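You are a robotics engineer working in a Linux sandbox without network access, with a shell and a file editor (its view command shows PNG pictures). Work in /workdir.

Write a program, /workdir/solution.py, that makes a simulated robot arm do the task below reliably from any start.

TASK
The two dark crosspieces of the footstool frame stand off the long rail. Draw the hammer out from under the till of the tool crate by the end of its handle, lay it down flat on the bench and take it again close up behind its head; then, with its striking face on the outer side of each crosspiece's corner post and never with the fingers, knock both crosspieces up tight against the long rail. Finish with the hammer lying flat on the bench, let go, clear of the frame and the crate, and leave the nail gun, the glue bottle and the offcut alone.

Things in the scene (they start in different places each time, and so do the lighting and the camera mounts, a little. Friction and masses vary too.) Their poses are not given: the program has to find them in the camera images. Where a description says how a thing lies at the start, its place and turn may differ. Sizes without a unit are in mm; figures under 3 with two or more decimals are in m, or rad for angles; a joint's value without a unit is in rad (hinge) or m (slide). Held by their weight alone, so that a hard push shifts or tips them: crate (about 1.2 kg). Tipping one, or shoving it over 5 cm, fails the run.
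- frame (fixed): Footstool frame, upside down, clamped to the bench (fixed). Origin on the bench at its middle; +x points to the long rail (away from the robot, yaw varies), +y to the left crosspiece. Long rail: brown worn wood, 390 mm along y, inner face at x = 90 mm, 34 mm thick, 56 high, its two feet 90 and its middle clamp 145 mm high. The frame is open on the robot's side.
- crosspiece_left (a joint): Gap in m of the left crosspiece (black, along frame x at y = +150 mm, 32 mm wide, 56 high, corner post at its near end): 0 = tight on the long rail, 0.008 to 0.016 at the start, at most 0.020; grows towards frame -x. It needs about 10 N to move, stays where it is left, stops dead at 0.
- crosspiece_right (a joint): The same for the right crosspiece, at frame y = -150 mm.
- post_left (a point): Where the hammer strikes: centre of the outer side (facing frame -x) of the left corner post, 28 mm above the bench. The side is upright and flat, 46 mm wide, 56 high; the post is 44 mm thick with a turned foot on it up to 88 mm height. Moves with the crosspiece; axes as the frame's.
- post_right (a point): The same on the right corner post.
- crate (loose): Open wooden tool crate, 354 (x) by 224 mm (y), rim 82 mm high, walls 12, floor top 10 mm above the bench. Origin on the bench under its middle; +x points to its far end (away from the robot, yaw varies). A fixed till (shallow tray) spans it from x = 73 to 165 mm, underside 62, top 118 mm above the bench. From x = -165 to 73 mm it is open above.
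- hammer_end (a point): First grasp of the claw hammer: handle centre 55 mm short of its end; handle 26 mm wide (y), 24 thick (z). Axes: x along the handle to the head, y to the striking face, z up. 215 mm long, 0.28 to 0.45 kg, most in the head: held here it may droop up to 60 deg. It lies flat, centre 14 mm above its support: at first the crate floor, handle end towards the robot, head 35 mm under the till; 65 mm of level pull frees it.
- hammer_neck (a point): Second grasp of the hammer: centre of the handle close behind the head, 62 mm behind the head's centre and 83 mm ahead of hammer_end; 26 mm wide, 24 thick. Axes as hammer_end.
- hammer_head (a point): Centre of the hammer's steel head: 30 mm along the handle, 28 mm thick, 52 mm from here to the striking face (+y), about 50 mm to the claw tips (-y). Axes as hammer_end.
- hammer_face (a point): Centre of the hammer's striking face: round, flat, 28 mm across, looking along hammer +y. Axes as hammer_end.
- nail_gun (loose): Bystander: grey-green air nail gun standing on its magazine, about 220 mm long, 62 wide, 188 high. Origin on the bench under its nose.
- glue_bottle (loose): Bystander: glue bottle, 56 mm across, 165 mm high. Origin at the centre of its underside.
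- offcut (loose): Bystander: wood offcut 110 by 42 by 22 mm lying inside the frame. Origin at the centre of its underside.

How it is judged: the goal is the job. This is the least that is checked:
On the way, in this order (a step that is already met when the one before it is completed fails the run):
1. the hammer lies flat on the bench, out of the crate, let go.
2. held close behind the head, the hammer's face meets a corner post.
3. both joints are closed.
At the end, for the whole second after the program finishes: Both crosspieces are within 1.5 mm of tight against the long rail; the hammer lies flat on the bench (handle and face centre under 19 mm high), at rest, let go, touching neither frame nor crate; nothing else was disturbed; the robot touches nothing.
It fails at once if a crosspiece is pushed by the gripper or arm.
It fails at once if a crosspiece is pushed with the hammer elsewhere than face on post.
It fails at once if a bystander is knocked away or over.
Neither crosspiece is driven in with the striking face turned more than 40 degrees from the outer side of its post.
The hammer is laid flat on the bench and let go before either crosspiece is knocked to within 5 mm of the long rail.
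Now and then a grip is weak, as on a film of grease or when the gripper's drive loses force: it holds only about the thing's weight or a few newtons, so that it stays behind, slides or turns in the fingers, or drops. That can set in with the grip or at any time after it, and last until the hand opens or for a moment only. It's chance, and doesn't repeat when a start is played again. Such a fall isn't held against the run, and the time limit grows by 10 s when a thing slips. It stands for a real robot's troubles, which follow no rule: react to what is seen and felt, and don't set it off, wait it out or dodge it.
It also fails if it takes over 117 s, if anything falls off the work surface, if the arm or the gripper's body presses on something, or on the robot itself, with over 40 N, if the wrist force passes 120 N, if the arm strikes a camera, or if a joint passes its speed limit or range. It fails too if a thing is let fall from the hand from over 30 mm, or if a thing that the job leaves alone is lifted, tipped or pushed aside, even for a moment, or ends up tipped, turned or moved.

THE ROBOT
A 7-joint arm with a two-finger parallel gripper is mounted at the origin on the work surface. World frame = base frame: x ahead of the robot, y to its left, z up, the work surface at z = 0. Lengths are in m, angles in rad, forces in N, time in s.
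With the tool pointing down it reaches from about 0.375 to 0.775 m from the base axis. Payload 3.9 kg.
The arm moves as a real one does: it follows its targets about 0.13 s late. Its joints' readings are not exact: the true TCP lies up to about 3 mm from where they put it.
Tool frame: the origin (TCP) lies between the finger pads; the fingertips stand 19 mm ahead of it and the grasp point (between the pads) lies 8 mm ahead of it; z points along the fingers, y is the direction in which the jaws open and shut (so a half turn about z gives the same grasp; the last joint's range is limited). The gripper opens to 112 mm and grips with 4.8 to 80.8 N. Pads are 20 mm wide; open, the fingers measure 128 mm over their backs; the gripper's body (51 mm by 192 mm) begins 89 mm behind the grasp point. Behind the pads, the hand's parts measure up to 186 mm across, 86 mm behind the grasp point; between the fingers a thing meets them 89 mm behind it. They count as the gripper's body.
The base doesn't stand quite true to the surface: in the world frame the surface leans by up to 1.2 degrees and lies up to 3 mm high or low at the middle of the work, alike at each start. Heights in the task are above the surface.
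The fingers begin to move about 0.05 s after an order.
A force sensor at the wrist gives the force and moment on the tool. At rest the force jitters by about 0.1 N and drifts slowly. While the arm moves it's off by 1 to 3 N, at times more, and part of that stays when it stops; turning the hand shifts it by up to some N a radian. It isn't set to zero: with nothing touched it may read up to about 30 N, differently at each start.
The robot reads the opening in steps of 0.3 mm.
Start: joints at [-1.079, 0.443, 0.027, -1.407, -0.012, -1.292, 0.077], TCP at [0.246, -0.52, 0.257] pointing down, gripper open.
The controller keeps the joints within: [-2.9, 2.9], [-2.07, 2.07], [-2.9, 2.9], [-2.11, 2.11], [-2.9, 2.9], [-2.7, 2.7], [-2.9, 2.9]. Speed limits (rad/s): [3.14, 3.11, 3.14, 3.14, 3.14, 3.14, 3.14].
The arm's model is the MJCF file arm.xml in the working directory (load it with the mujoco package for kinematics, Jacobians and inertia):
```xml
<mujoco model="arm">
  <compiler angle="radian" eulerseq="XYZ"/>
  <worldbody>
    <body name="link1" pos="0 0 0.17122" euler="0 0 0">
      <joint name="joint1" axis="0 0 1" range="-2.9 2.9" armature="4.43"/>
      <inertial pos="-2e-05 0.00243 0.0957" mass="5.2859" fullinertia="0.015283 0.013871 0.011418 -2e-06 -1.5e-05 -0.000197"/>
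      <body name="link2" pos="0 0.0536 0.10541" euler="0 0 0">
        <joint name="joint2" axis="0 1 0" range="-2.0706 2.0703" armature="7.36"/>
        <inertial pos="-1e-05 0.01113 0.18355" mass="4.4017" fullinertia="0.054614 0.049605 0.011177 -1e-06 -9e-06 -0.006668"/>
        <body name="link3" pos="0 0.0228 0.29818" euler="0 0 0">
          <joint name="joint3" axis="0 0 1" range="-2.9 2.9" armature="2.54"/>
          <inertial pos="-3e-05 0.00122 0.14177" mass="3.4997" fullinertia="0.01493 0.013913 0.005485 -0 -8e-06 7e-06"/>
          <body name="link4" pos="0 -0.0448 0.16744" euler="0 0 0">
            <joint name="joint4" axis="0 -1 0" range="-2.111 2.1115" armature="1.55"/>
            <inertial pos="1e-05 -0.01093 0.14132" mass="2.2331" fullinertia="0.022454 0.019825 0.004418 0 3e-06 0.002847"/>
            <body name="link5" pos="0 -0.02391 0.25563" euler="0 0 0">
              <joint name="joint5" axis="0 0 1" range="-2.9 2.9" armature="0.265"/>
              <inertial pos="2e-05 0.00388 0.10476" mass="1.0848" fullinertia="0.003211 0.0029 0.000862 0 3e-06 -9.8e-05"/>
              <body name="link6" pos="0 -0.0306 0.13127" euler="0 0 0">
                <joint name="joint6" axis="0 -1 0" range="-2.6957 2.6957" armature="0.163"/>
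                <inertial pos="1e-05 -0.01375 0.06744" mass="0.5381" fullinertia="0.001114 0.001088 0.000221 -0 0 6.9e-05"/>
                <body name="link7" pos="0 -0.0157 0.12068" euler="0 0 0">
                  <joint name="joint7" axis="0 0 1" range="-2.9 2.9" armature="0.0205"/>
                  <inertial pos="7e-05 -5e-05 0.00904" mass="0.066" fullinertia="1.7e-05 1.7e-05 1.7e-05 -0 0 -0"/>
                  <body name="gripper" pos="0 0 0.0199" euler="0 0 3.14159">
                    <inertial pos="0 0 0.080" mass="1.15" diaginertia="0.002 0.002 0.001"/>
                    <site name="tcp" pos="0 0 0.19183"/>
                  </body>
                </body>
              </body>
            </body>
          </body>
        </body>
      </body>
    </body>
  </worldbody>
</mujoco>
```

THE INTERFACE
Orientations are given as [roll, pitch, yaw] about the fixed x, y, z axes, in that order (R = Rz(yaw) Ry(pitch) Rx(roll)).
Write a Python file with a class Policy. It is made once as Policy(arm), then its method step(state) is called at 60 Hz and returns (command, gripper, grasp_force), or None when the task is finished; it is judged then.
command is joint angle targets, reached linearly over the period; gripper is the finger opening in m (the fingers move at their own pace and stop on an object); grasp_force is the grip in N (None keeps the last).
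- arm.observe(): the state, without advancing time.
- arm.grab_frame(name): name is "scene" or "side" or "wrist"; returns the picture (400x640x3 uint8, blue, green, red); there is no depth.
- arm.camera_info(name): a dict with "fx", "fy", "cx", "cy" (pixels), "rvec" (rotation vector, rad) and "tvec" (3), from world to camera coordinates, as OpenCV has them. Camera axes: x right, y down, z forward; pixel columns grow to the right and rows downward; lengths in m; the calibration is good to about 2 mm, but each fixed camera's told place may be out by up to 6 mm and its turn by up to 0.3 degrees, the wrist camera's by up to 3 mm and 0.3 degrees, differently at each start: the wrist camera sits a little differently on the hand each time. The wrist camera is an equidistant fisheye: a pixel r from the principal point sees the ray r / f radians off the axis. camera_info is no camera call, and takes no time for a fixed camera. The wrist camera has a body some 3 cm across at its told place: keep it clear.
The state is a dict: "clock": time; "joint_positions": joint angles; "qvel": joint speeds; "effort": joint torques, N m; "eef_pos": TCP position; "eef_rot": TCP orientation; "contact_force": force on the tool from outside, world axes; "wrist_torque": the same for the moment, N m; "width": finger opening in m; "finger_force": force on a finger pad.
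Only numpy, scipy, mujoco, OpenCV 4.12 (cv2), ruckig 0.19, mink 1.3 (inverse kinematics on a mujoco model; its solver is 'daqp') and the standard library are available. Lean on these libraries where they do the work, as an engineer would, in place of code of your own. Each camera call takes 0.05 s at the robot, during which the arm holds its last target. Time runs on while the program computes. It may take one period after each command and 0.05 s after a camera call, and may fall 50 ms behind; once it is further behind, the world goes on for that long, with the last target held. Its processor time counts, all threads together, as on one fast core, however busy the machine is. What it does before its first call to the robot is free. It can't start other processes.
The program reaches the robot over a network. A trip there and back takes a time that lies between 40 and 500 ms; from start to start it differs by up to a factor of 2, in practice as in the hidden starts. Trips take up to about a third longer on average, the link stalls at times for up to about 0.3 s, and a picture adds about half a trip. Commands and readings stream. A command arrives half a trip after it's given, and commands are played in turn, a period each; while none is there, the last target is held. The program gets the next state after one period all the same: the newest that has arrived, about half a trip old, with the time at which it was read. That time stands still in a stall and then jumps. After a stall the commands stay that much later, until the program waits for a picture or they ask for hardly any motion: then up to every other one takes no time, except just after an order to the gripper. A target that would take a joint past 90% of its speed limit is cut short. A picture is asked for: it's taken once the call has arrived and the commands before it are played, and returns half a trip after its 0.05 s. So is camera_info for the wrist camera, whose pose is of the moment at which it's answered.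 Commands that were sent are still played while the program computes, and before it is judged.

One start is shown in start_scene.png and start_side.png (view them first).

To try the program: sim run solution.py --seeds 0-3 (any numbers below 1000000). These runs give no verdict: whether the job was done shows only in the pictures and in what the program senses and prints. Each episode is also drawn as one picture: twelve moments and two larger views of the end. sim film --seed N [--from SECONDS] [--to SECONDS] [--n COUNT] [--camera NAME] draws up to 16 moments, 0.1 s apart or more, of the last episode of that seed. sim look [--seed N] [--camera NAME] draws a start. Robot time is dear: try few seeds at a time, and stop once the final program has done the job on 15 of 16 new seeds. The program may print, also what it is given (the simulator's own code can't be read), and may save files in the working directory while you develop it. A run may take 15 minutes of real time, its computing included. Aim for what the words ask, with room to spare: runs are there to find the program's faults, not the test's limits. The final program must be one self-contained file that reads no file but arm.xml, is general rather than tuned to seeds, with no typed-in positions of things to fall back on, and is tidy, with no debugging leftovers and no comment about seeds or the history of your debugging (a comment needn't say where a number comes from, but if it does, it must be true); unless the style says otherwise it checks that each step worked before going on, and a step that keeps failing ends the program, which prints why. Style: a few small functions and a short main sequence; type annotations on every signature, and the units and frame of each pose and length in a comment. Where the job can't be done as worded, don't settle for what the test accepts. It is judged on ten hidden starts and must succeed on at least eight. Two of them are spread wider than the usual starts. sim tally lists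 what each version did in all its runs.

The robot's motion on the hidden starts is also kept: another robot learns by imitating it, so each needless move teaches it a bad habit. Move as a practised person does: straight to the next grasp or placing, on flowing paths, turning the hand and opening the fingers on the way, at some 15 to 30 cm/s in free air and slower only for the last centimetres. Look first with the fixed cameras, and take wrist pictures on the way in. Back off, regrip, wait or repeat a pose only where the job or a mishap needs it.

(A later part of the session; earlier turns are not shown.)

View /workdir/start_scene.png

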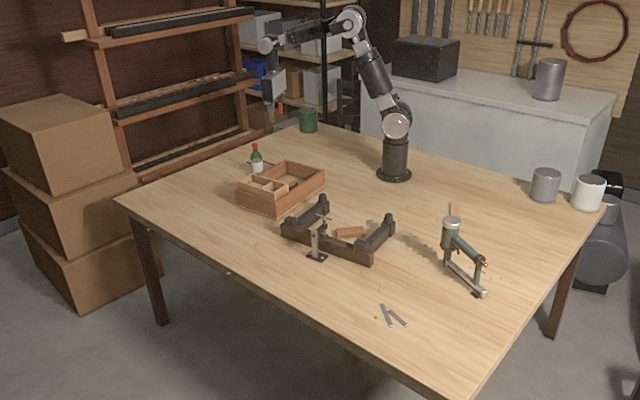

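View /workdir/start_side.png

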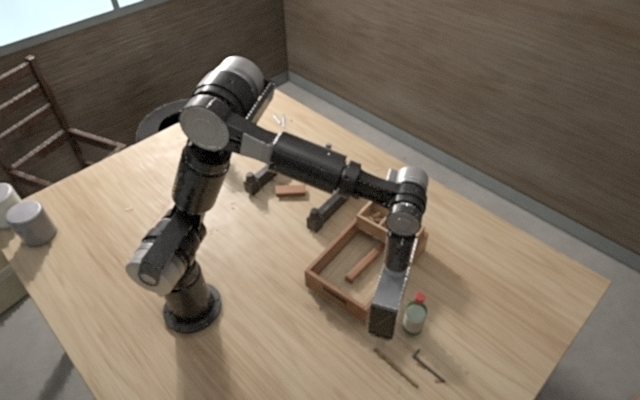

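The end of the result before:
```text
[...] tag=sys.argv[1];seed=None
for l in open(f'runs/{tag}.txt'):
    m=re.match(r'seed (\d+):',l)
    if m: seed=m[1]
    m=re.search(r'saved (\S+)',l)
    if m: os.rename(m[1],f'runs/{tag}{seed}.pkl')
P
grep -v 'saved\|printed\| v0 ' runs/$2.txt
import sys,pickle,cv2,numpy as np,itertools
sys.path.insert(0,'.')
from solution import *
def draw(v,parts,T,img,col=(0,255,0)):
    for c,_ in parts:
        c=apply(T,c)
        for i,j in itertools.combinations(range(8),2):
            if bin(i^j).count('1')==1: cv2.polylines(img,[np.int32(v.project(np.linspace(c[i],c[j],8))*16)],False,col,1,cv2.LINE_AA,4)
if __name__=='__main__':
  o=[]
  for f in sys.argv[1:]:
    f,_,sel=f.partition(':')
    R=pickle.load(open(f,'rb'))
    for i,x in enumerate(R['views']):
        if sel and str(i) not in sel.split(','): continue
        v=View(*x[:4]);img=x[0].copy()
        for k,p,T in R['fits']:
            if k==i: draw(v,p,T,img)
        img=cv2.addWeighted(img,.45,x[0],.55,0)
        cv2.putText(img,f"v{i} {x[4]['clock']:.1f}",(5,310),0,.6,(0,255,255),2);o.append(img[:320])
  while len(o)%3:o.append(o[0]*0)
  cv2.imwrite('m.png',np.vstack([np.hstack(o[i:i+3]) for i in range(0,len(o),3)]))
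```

View /workdir/m.png

```bash
cd /workdir && sed -n 300,440p solution.py; sed -n 150,260p runs/h.txt; ls data runs | head -150
```

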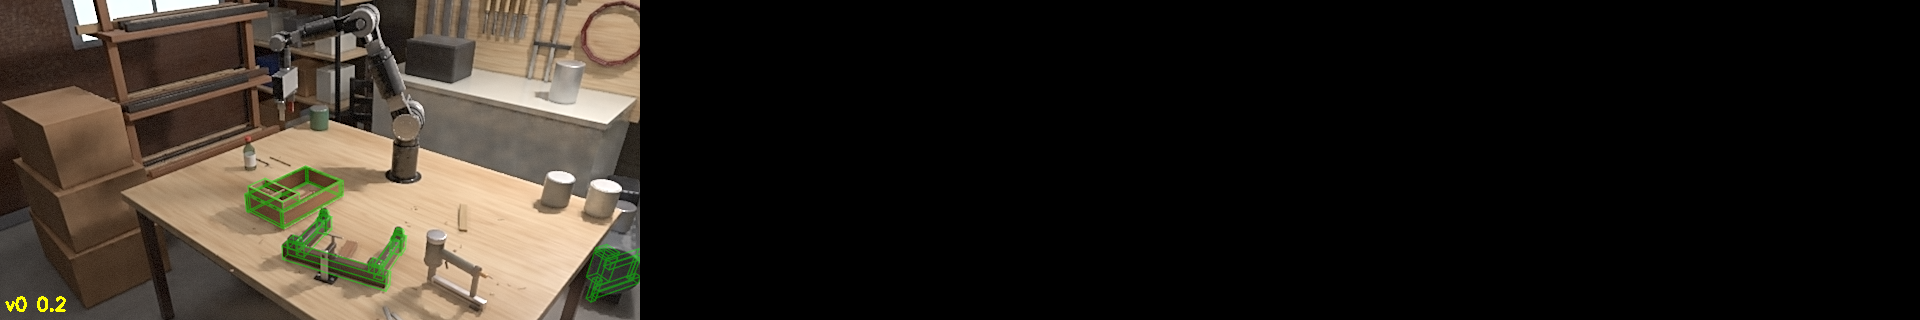

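```text
        self.reach.set_target(mink.SE3.from_matrix(BENCH @ self.aim() @ TCP))
        speeds = mink.solve_ik(self.joints, [self.reach, self.elbow_up], 1 / RATE, "daqp", 1e-4, limits=self.limits)
        self.joints.integrate_inplace(speeds, 1 / RATE)
        return self.joints.q, self.opening, self.force

    def pause(self, seconds: float) -> Steps[None]:
        for _ in range(round(seconds * RATE)):
            yield self.command()

    def trouble(self, unloaded: Array, most: float) -> str | None:
        """What is felt to be wrong, given the force reading at rest and the most to be expected (N)."""
        if self.held is not None:
            if self.state["width"] < HANDLE - .008:
                self.held = None
                return "the hammer slipped out of the fingers"
            self.last_seen = self.hand() @ self.held
        if np.linalg.norm(self.state["contact_force"] - unloaded) > most:
            return "the hand met something"
        return None

    def move(self, *legs: tuple[Pose, float], ramp: float = .45, most: float = 45.) -> Steps[None]:
        """Flow through (hand pose, m/s) legs, rounded over ramp (s); brake if the force passes most (N)."""
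        path = [self.target]
        for hand, speed in legs:
            goal = coordinates(hand)
            change = goal - path[-1]
            seconds = max(np.linalg.norm(change[:3]) / speed, np.abs(change[3:]).max() / 1.2)
            path.extend(np.linspace(path[-1], goal, 2 + int(seconds * RATE))[1:])
        weights = np.hanning(round(ramp * RATE) + 2)[1:-1]
        window = deque([self.target] * len(weights), maxlen=len(weights))
        ahead, unloaded, problem = deque(path), self.state["contact_force"], None
        while ahead or np.any(window[0] != window[-1]):
            problem = problem or self.trouble(unloaded, most)
            if problem:
                ahead.clear()
            window.append(ahead.popleft() if ahead else window[-1])
            self.target = np.average(window, axis=0, weights=weights)
            yield self.command()
        if problem:
            raise Mishap(problem)

    def look(self) -> Steps[View]:
        """A wrist picture, once the arm has caught up with its target."""
        yield from self.pause(.2)
        image = self.arm.grab_frame("wrist")
        self.state = self.arm.observe()
        view = View(image, self.lens, self.hand() @ self.mount, fisheye=True)
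        view.cover(fingers(self.state["width"]), self.hand())
        return view

    def sag_moment(self) -> float:
        """Moment (N m) that tips the hand's x side down, taken 0.12 m below the sensor, where it jitters least."""
        _, across, up = self.hand()[:3, :3].T
        return float((self.state["wrist_torque"] + np.cross(.12 * up, self.state["contact_force"])) @ across)

    def grip_is_firm(self) -> bool:
        return self.state["finger_force"] > FIRM / 2 and abs(self.state["width"] - HANDLE) < .005

    def grasp(self, hammer: Pose, back: float) -> Steps[None]:
        """Close on the handle, back (m) behind the head's centre."""
        self.opening, self.force, self.grasps = 0., FIRM, self.grasps + 1
        for _ in range(2 * RATE):
            if self.state["width"] > (OPEN + HANDLE) / 2:
                self.empty_moment = self.sag_moment()
            yield self.command()
            if self.grip_is_firm():
                self.held = pose(z=-ABOVE_AXIS, pitch=slope(hammer)) @ pose(x=back, roll=np.pi * (side_up(hammer) < 0))
                return
        raise Mishap("no firm grip on the handle")

    def release(self) -> Steps[None]:
        self.opening, self.held = OPEN, None
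        yield from self.pause(.15)


# ---------------------------------------------------------------- planning

def grasp_pose(hammer: Pose, back: float) -> Pose:
    """The hand, upright, on the handle back (m) behind the head's centre."""
    x, y, z = apply(hammer, np.array([-back, 0, 0]))
    return pose(x, y, z + ABOVE_AXIS, heading(hammer))


def sweep(start: Pose, goal: Pose, held: Pose, count: int) -> list[tuple[Shape, Pose]]:
    """Hand and hammer (held: hand frame) at count places on the way from one hand pose to another."""
    hands = [pose(*c) for c in np.linspace(coordinates(start), coordinates(goal), count + 1)[1:]]
    return [body for hand in hands for body in ((HAND_BODY, hand), (HAMMER, hand @ held))]


def roomiest(options: Iterable[tuple[Pose, float]], wanted: float, least: float, name: str) -> Pose:
    """Of (pose, clearance) options, the first with the wanted clearance (m), or else the one with the most."""
    tried = []
    for option, room in options:
        if room >= wanted:
            return option
        tried.append((option, room))
    option, room = max(tried, key=lambda pair: pair[1])
    if room < least:
        raise GiveUp(f"no room to {name}")
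    return option


def ready_pose(scene: Scene, x: float, y: float, z: float, side: float) -> Pose:
    """The hammer with its head at x, y, z (m, footstool frame) and its face towards the rail."""
    return scene.frame @ pose(x, y, z, -side * np.pi / 2, roll=np.pi * (side < 0))


def resting_place(scene: Scene, near: Pose, side: float, back: float) -> Pose:
    """A free place for the hammer before the frame, close to near and in easy reach; held back (m) behind its head."""
    def cost(place: Pose) -> float:
        radius = min(np.linalg.norm(grasp_pose(place, b)[:2, 3]) for b in (back, NECK))  # m from the base's axis
        return np.linalg.norm((place - near)[:2, 3]) + 2 * max(0., .41 - radius) + 20 * max(0., .36 - radius)

    lane = POST_X - STAND_OFF - FACE - .008  # m, footstool x of a head whose face passes clear of the posts
    places = [ready_pose(scene, lane - x, y, LYING, side) for x in (0, .03, .06) for y in np.arange(-.2, .21, .025)]
    options = ((place, scene.clearance([(HAMMER, place), (HAND_BODY, grasp_pose(place, back)),
                                        (HAND_BODY, grasp_pose(place, NECK))])) for place in sorted(places, key=cost))
    return roomiest(options, ROOM, .015, "lay the hammer down")


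def striking_stance(scene: Scene, hand: Pose, held: Pose, y: float) -> Pose:
    """The hammer standing off the post at y (m, footstool frame): square to it where there is room,
    else with its handle raised or swung aside as little as will do."""
    side = side_up(held)

    def option(swing: float, lift: float) -> tuple[Pose, float]:
        square = ready_pose(scene, POST_X - STAND_OFF - FACE, y, POST_Z + .002, side)
        hammer = square @ pose(y=FACE) @ pose(yaw=swing) @ pose(y=-FACE, pitch=side * lift)
        hammer = moved(hammer, -.014 * abs(np.sin(swing)) * scene.frame[:3, 0])  # the face's rim leads
        stance = hammer @ np.linalg.inv(held)
        deepest = moved(stance, (STAND_OFF + GAP + .005) * scene.frame[:3, 0])
        bodies = sweep(hand, stance, held, 5) + sweep(stance, deepest, held, 2)
        return hammer, scene.clearance(bodies, with_frame=False)

    swings, lifts = (0, .12, .24, .36, -.18), (0, .2, .4, .6, .8)  # rad
    angles = sorted(itertools.product(swings, lifts), key=lambda pair: 2 * abs(pair[0]) + pair[1])
    return roomiest(itertools.starmap(option, angles), ROOM, .012, "swing the hammer")


def pull_needed(scene: Scene, hammer: Pose) -> Array:
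    """The level shift (m, bench axes) that brings a hammer in the crate clear of the till."""
          stance 0.15 yaw -1.57 slope -0.00 gun [-0.108  0.315] cpu 0.01
     21.3 v6 head 0.59 d=(-1.6,1.4,0.000) at (0.060,0.001,0.00) lag 1.1 cpu 0.02
     21.3 v6 post 0.72 d=(0.0,-0.0,0.000) at (0.702,0.293,0.00) lag 1.1 cpu 0.04
     22.8 BLOW stroke 63.0 went 46.9 recoil 33.6 wmax 25.5
     26.4 v7 hammer 0.70 d=(-1.1,1.6,-0.008) at (0.483,0.069,-1.57) lag 1.1 cpu 0.10
     26.4 v7 hammer 0.62 d=(-1.8,0.0,0.023) at (0.482,0.069,-1.59) lag 1.1 cpu 0.10
    done: both crosspieces are tight and the hammer lies on the bench
    saved runs/1799220302.963_6079.pkl
seed 206: ran (28.22 s, 0.39 s of it while the program computed)
  peaks (forces smoothed over 0.04 s; joint_speed as a share of its limit): {'wrist_N': 27.28, 'joint_speed': 0.47}
  printed:
      0.2 v0 crate 0.71 d=(-68.6,-293.0,-0.075) at (0.506,-0.293,-0.07) lag 0.0 cpu 0.22
      0.2 v0 frame 0.52 d=(103.6,159.5,0.150) at (0.679,0.160,0.15) lag 0.0 cpu 0.20
      0.2 v0 gun 0.47 d=(-50.4,-63.6,0.581) at (0.576,0.504,0.73) lag 0.0 cpu 0.26
      3.0 v1 crate 0.64 d=(-6.0,-17.1,0.006) at (0.499,-0.310,-0.07) lag 0.8 cpu 0.14
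      3.0 v1 hammer 0.71 d=(2.6,12.8,0.087) at (0.610,-0.305,0.02) lag 0.8 cpu 0.21
      6.9 v2 head 0.57 d=(-0.6,2.4,0.000) at (0.144,0.002,0.00) lag 0.7 cpu 0.02
     10.7 v3 head 0.53 d=(3.0,1.6,0.000) at (0.148,0.002,0.00) lag 1.7 cpu 0.03
     10.7 v3 frame 0.70 d=(-0.0,-2.9,-0.005) at (0.672,0.140,0.14) lag 1.7 cpu 0.17
     14.3 v4 hammer 0.72 d=(-1.8,1.7,0.008) at (0.465,0.036,-1.42) lag 1.0 cpu 0.10
     14.3 v4 hammer 0.62 d=(-1.8,-1.7,-0.008) at (0.465,0.036,-1.42) lag 1.0 cpu 0.10
          stance -0.15 yaw -1.57 slope -0.00 gun [-0.05   0.356] cpu 0.02
     17.5 v5 head 0.61 d=(-0.9,0.0,0.000) at (0.061,0.000,0.00) lag 1.6 cpu 0.02
     17.5 v5 post 0.71 d=(-3.9,2.4,0.000) at (0.689,-0.007,0.14) lag 1.6 cpu 0.04
     18.9 BLOW stroke 59.1 went 46.5 recoil 24.3 wmax 25.5
          stance 0.15 yaw -1.57 slope -0.00 gun [-0.05   0.356] cpu 0.01
     21.3 v6 head 0.54 d=(-2.1,0.0,0.000) at (0.060,0.000,0.00) lag 0.9 cpu 0.02
     21.3 v6 post 0.65 d=(-1.6,3.0,0.000) at (0.648,0.291,0.14) lag 0.9 cpu 0.04
     22.8 BLOW stroke 61.4 went 47.5 recoil 27.5 wmax 25.5
     26.2 v7 hammer 0.71 d=(-1.8,1.7,0.008) at (0.465,0.036,-1.42) lag 1.1 cpu 0.08
     26.2 v7 hammer 0.61 d=(-1.8,-1.7,-0.008) at (0.465,0.036,-1.42) lag 1.1 cpu 0.08
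    done: both crosspieces are tight and the hammer lies on the bench
    saved runs/1799220312.236_6342.pkl
seed 207: ran (30.41 s, 0.33 s of it while the program computed)
  peaks (forces smoothed over 0.04 s; joint_speed as a share of its limit): {'wrist_N': 33.06, 'joint_speed': 0.49}
  printed:
      0.2 v0 crate 0.65 d=(-66.5,-183.9,0.000) at (0.508,-0.184,0.00) lag 0.0 cpu 0.20
      0.2 v0 frame 0.53 d=(71.0,218.2,0.263) at (0.646,0.218,0.26) lag 0.0 cpu 0.17
      0.2 v0 gun 0.41 d=(-125.3,361.6,2.438) at (0.322,0.941,2.70) lag 0.0 cpu 0.26
      3.7 v1 crate 0.67 d=(20.0,0.0,0.000) at (0.528,-0.184,0.00) lag 0.6 cpu 0.16
      3.7 v1 hammer 0.82 d=(-1.4,14.7,0.019) at (0.635,-0.169,0.02) lag 0.6 cpu 0.22
      6.7 finger force 60.0 width 0.0255
      6.9 finger force 80.1 width 0.0255
      7.6 v2 head 0.45 d=(-0.6,3.0,0.000) at (0.144,0.003,0.00) lag 1.1 cpu 0.03
     11.3 v3 head 0.38 d=(-4.3,0.1,0.000) at (0.141,0.000,0.00) lag 1.6 cpu 0.02
     11.3 v3 frame 0.68 d=(-16.0,-8.8,-0.005) at (0.653,0.206,0.26) lag 1.6 cpu 0.14
     14.8 v4 hammer 0.67 d=(3.2,3.3,0.008) at (0.462,0.075,-1.31) lag 1.0 cpu 0.11
     14.8 v4 hammer 0.59 d=(3.1,-3.3,0.008) at (0.462,0.075,-1.32) lag 1.0 cpu 0.10
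          stance -0.15 yaw -1.57 slope -0.00 gun [-0.125  0.782] cpu 0.01
     16.7 finger force 60.0 width 0.0255
     17.5 finger force 80.0 width 0.0255
     18.3 v5 head 0.53 d=(-8.1,0.9,0.000) at (0.054,0.001,0.00) lag 1.0 cpu 0.02
     18.3 v5 post 0.80 d=(-1.6,0.0,0.000) at (0.689,0.060,0.26) lag 1.0 cpu 0.03
     20.2 BLOW stroke 61.4 went 44.9 recoil 28.4 wmax 25.2
          stance 0.15 yaw -1.57 slope -0.00 gun [-0.125  0.782] cpu 0.01
     22.8 v6 head 0.45 d=(-9.5,-0.1,0.000) at (0.053,-0.000,0.00) lag 0.8 cpu 0.02
     22.8 v6 post 0.71 d=(-4.0,0.0,0.000) at (0.611,0.350,0.26) lag 0.8 cpu 0.04
     24.7 BLOW stroke 59.0 went 43.8 recoil 33.0 wmax 25.2
     28.3 v7 hammer 0.66 d=(-7.7,4.9,0.016) at (0.461,0.086,-1.30) lag 1.1 cpu 0.10
     28.3 v7 hammer 0.57 d=(-7.8,-3.3,0.023) at (0.459,0.085,-1.34) lag 1.1 cpu 0.11
    done: both crosspieces are tight and the hammer lies on the bench
    saved runs/1799220313.212_6345.pkl
seed 200 drawn, picture: /workdir/pics/film_50_200.png
seed 201 drawn, picture: /workdir/pics/film_50_201.png
seed 202 drawn, picture: /workdir/pics/film_50_202.png
seed 203 drawn, picture: /workdir/pics/film_50_203.png
seed 204 drawn, picture: /workdir/pics/film_50_204.png
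seed 205 drawn, picture: /workdir/pics/film_50_205.png
seed 206 drawn, picture: /workdir/pics/film_50_206.png
seed 207 drawn, picture: /workdir/pics/film_50_207.png
8 run
data:
exp1.pkl
s0.pkl
s1.pkl
s10.pkl
s11.pkl
s12.pkl
s13.pkl
s2.pkl
s3.pkl
s4.pkl
s5.pkl
s6.pkl
s7.pkl
s8.pkl
s9.pkl
survey_1799217037.pkl

runs:
a0.pkl
a1.pkl
a10.pkl
a11.pkl
a12.pkl
a13.pkl
a8.pkl
a9.pkl
b.txt
b11.pkl
b12.pkl
c.txt
c2.pkl
d.txt
d3.pkl
d6.pkl
e.txt
e4.pkl
e7.pkl
f.txt
f14.pkl
f5.pkl
g.txt
g100.pkl
g101.pkl
g102.pkl
g103.pkl
h.txt
h200.pkl
h201.pkl
h202.pkl
h203.pkl
h204.pkl
h205.pkl
h206.pkl
h207.pkl
last.pkl
```

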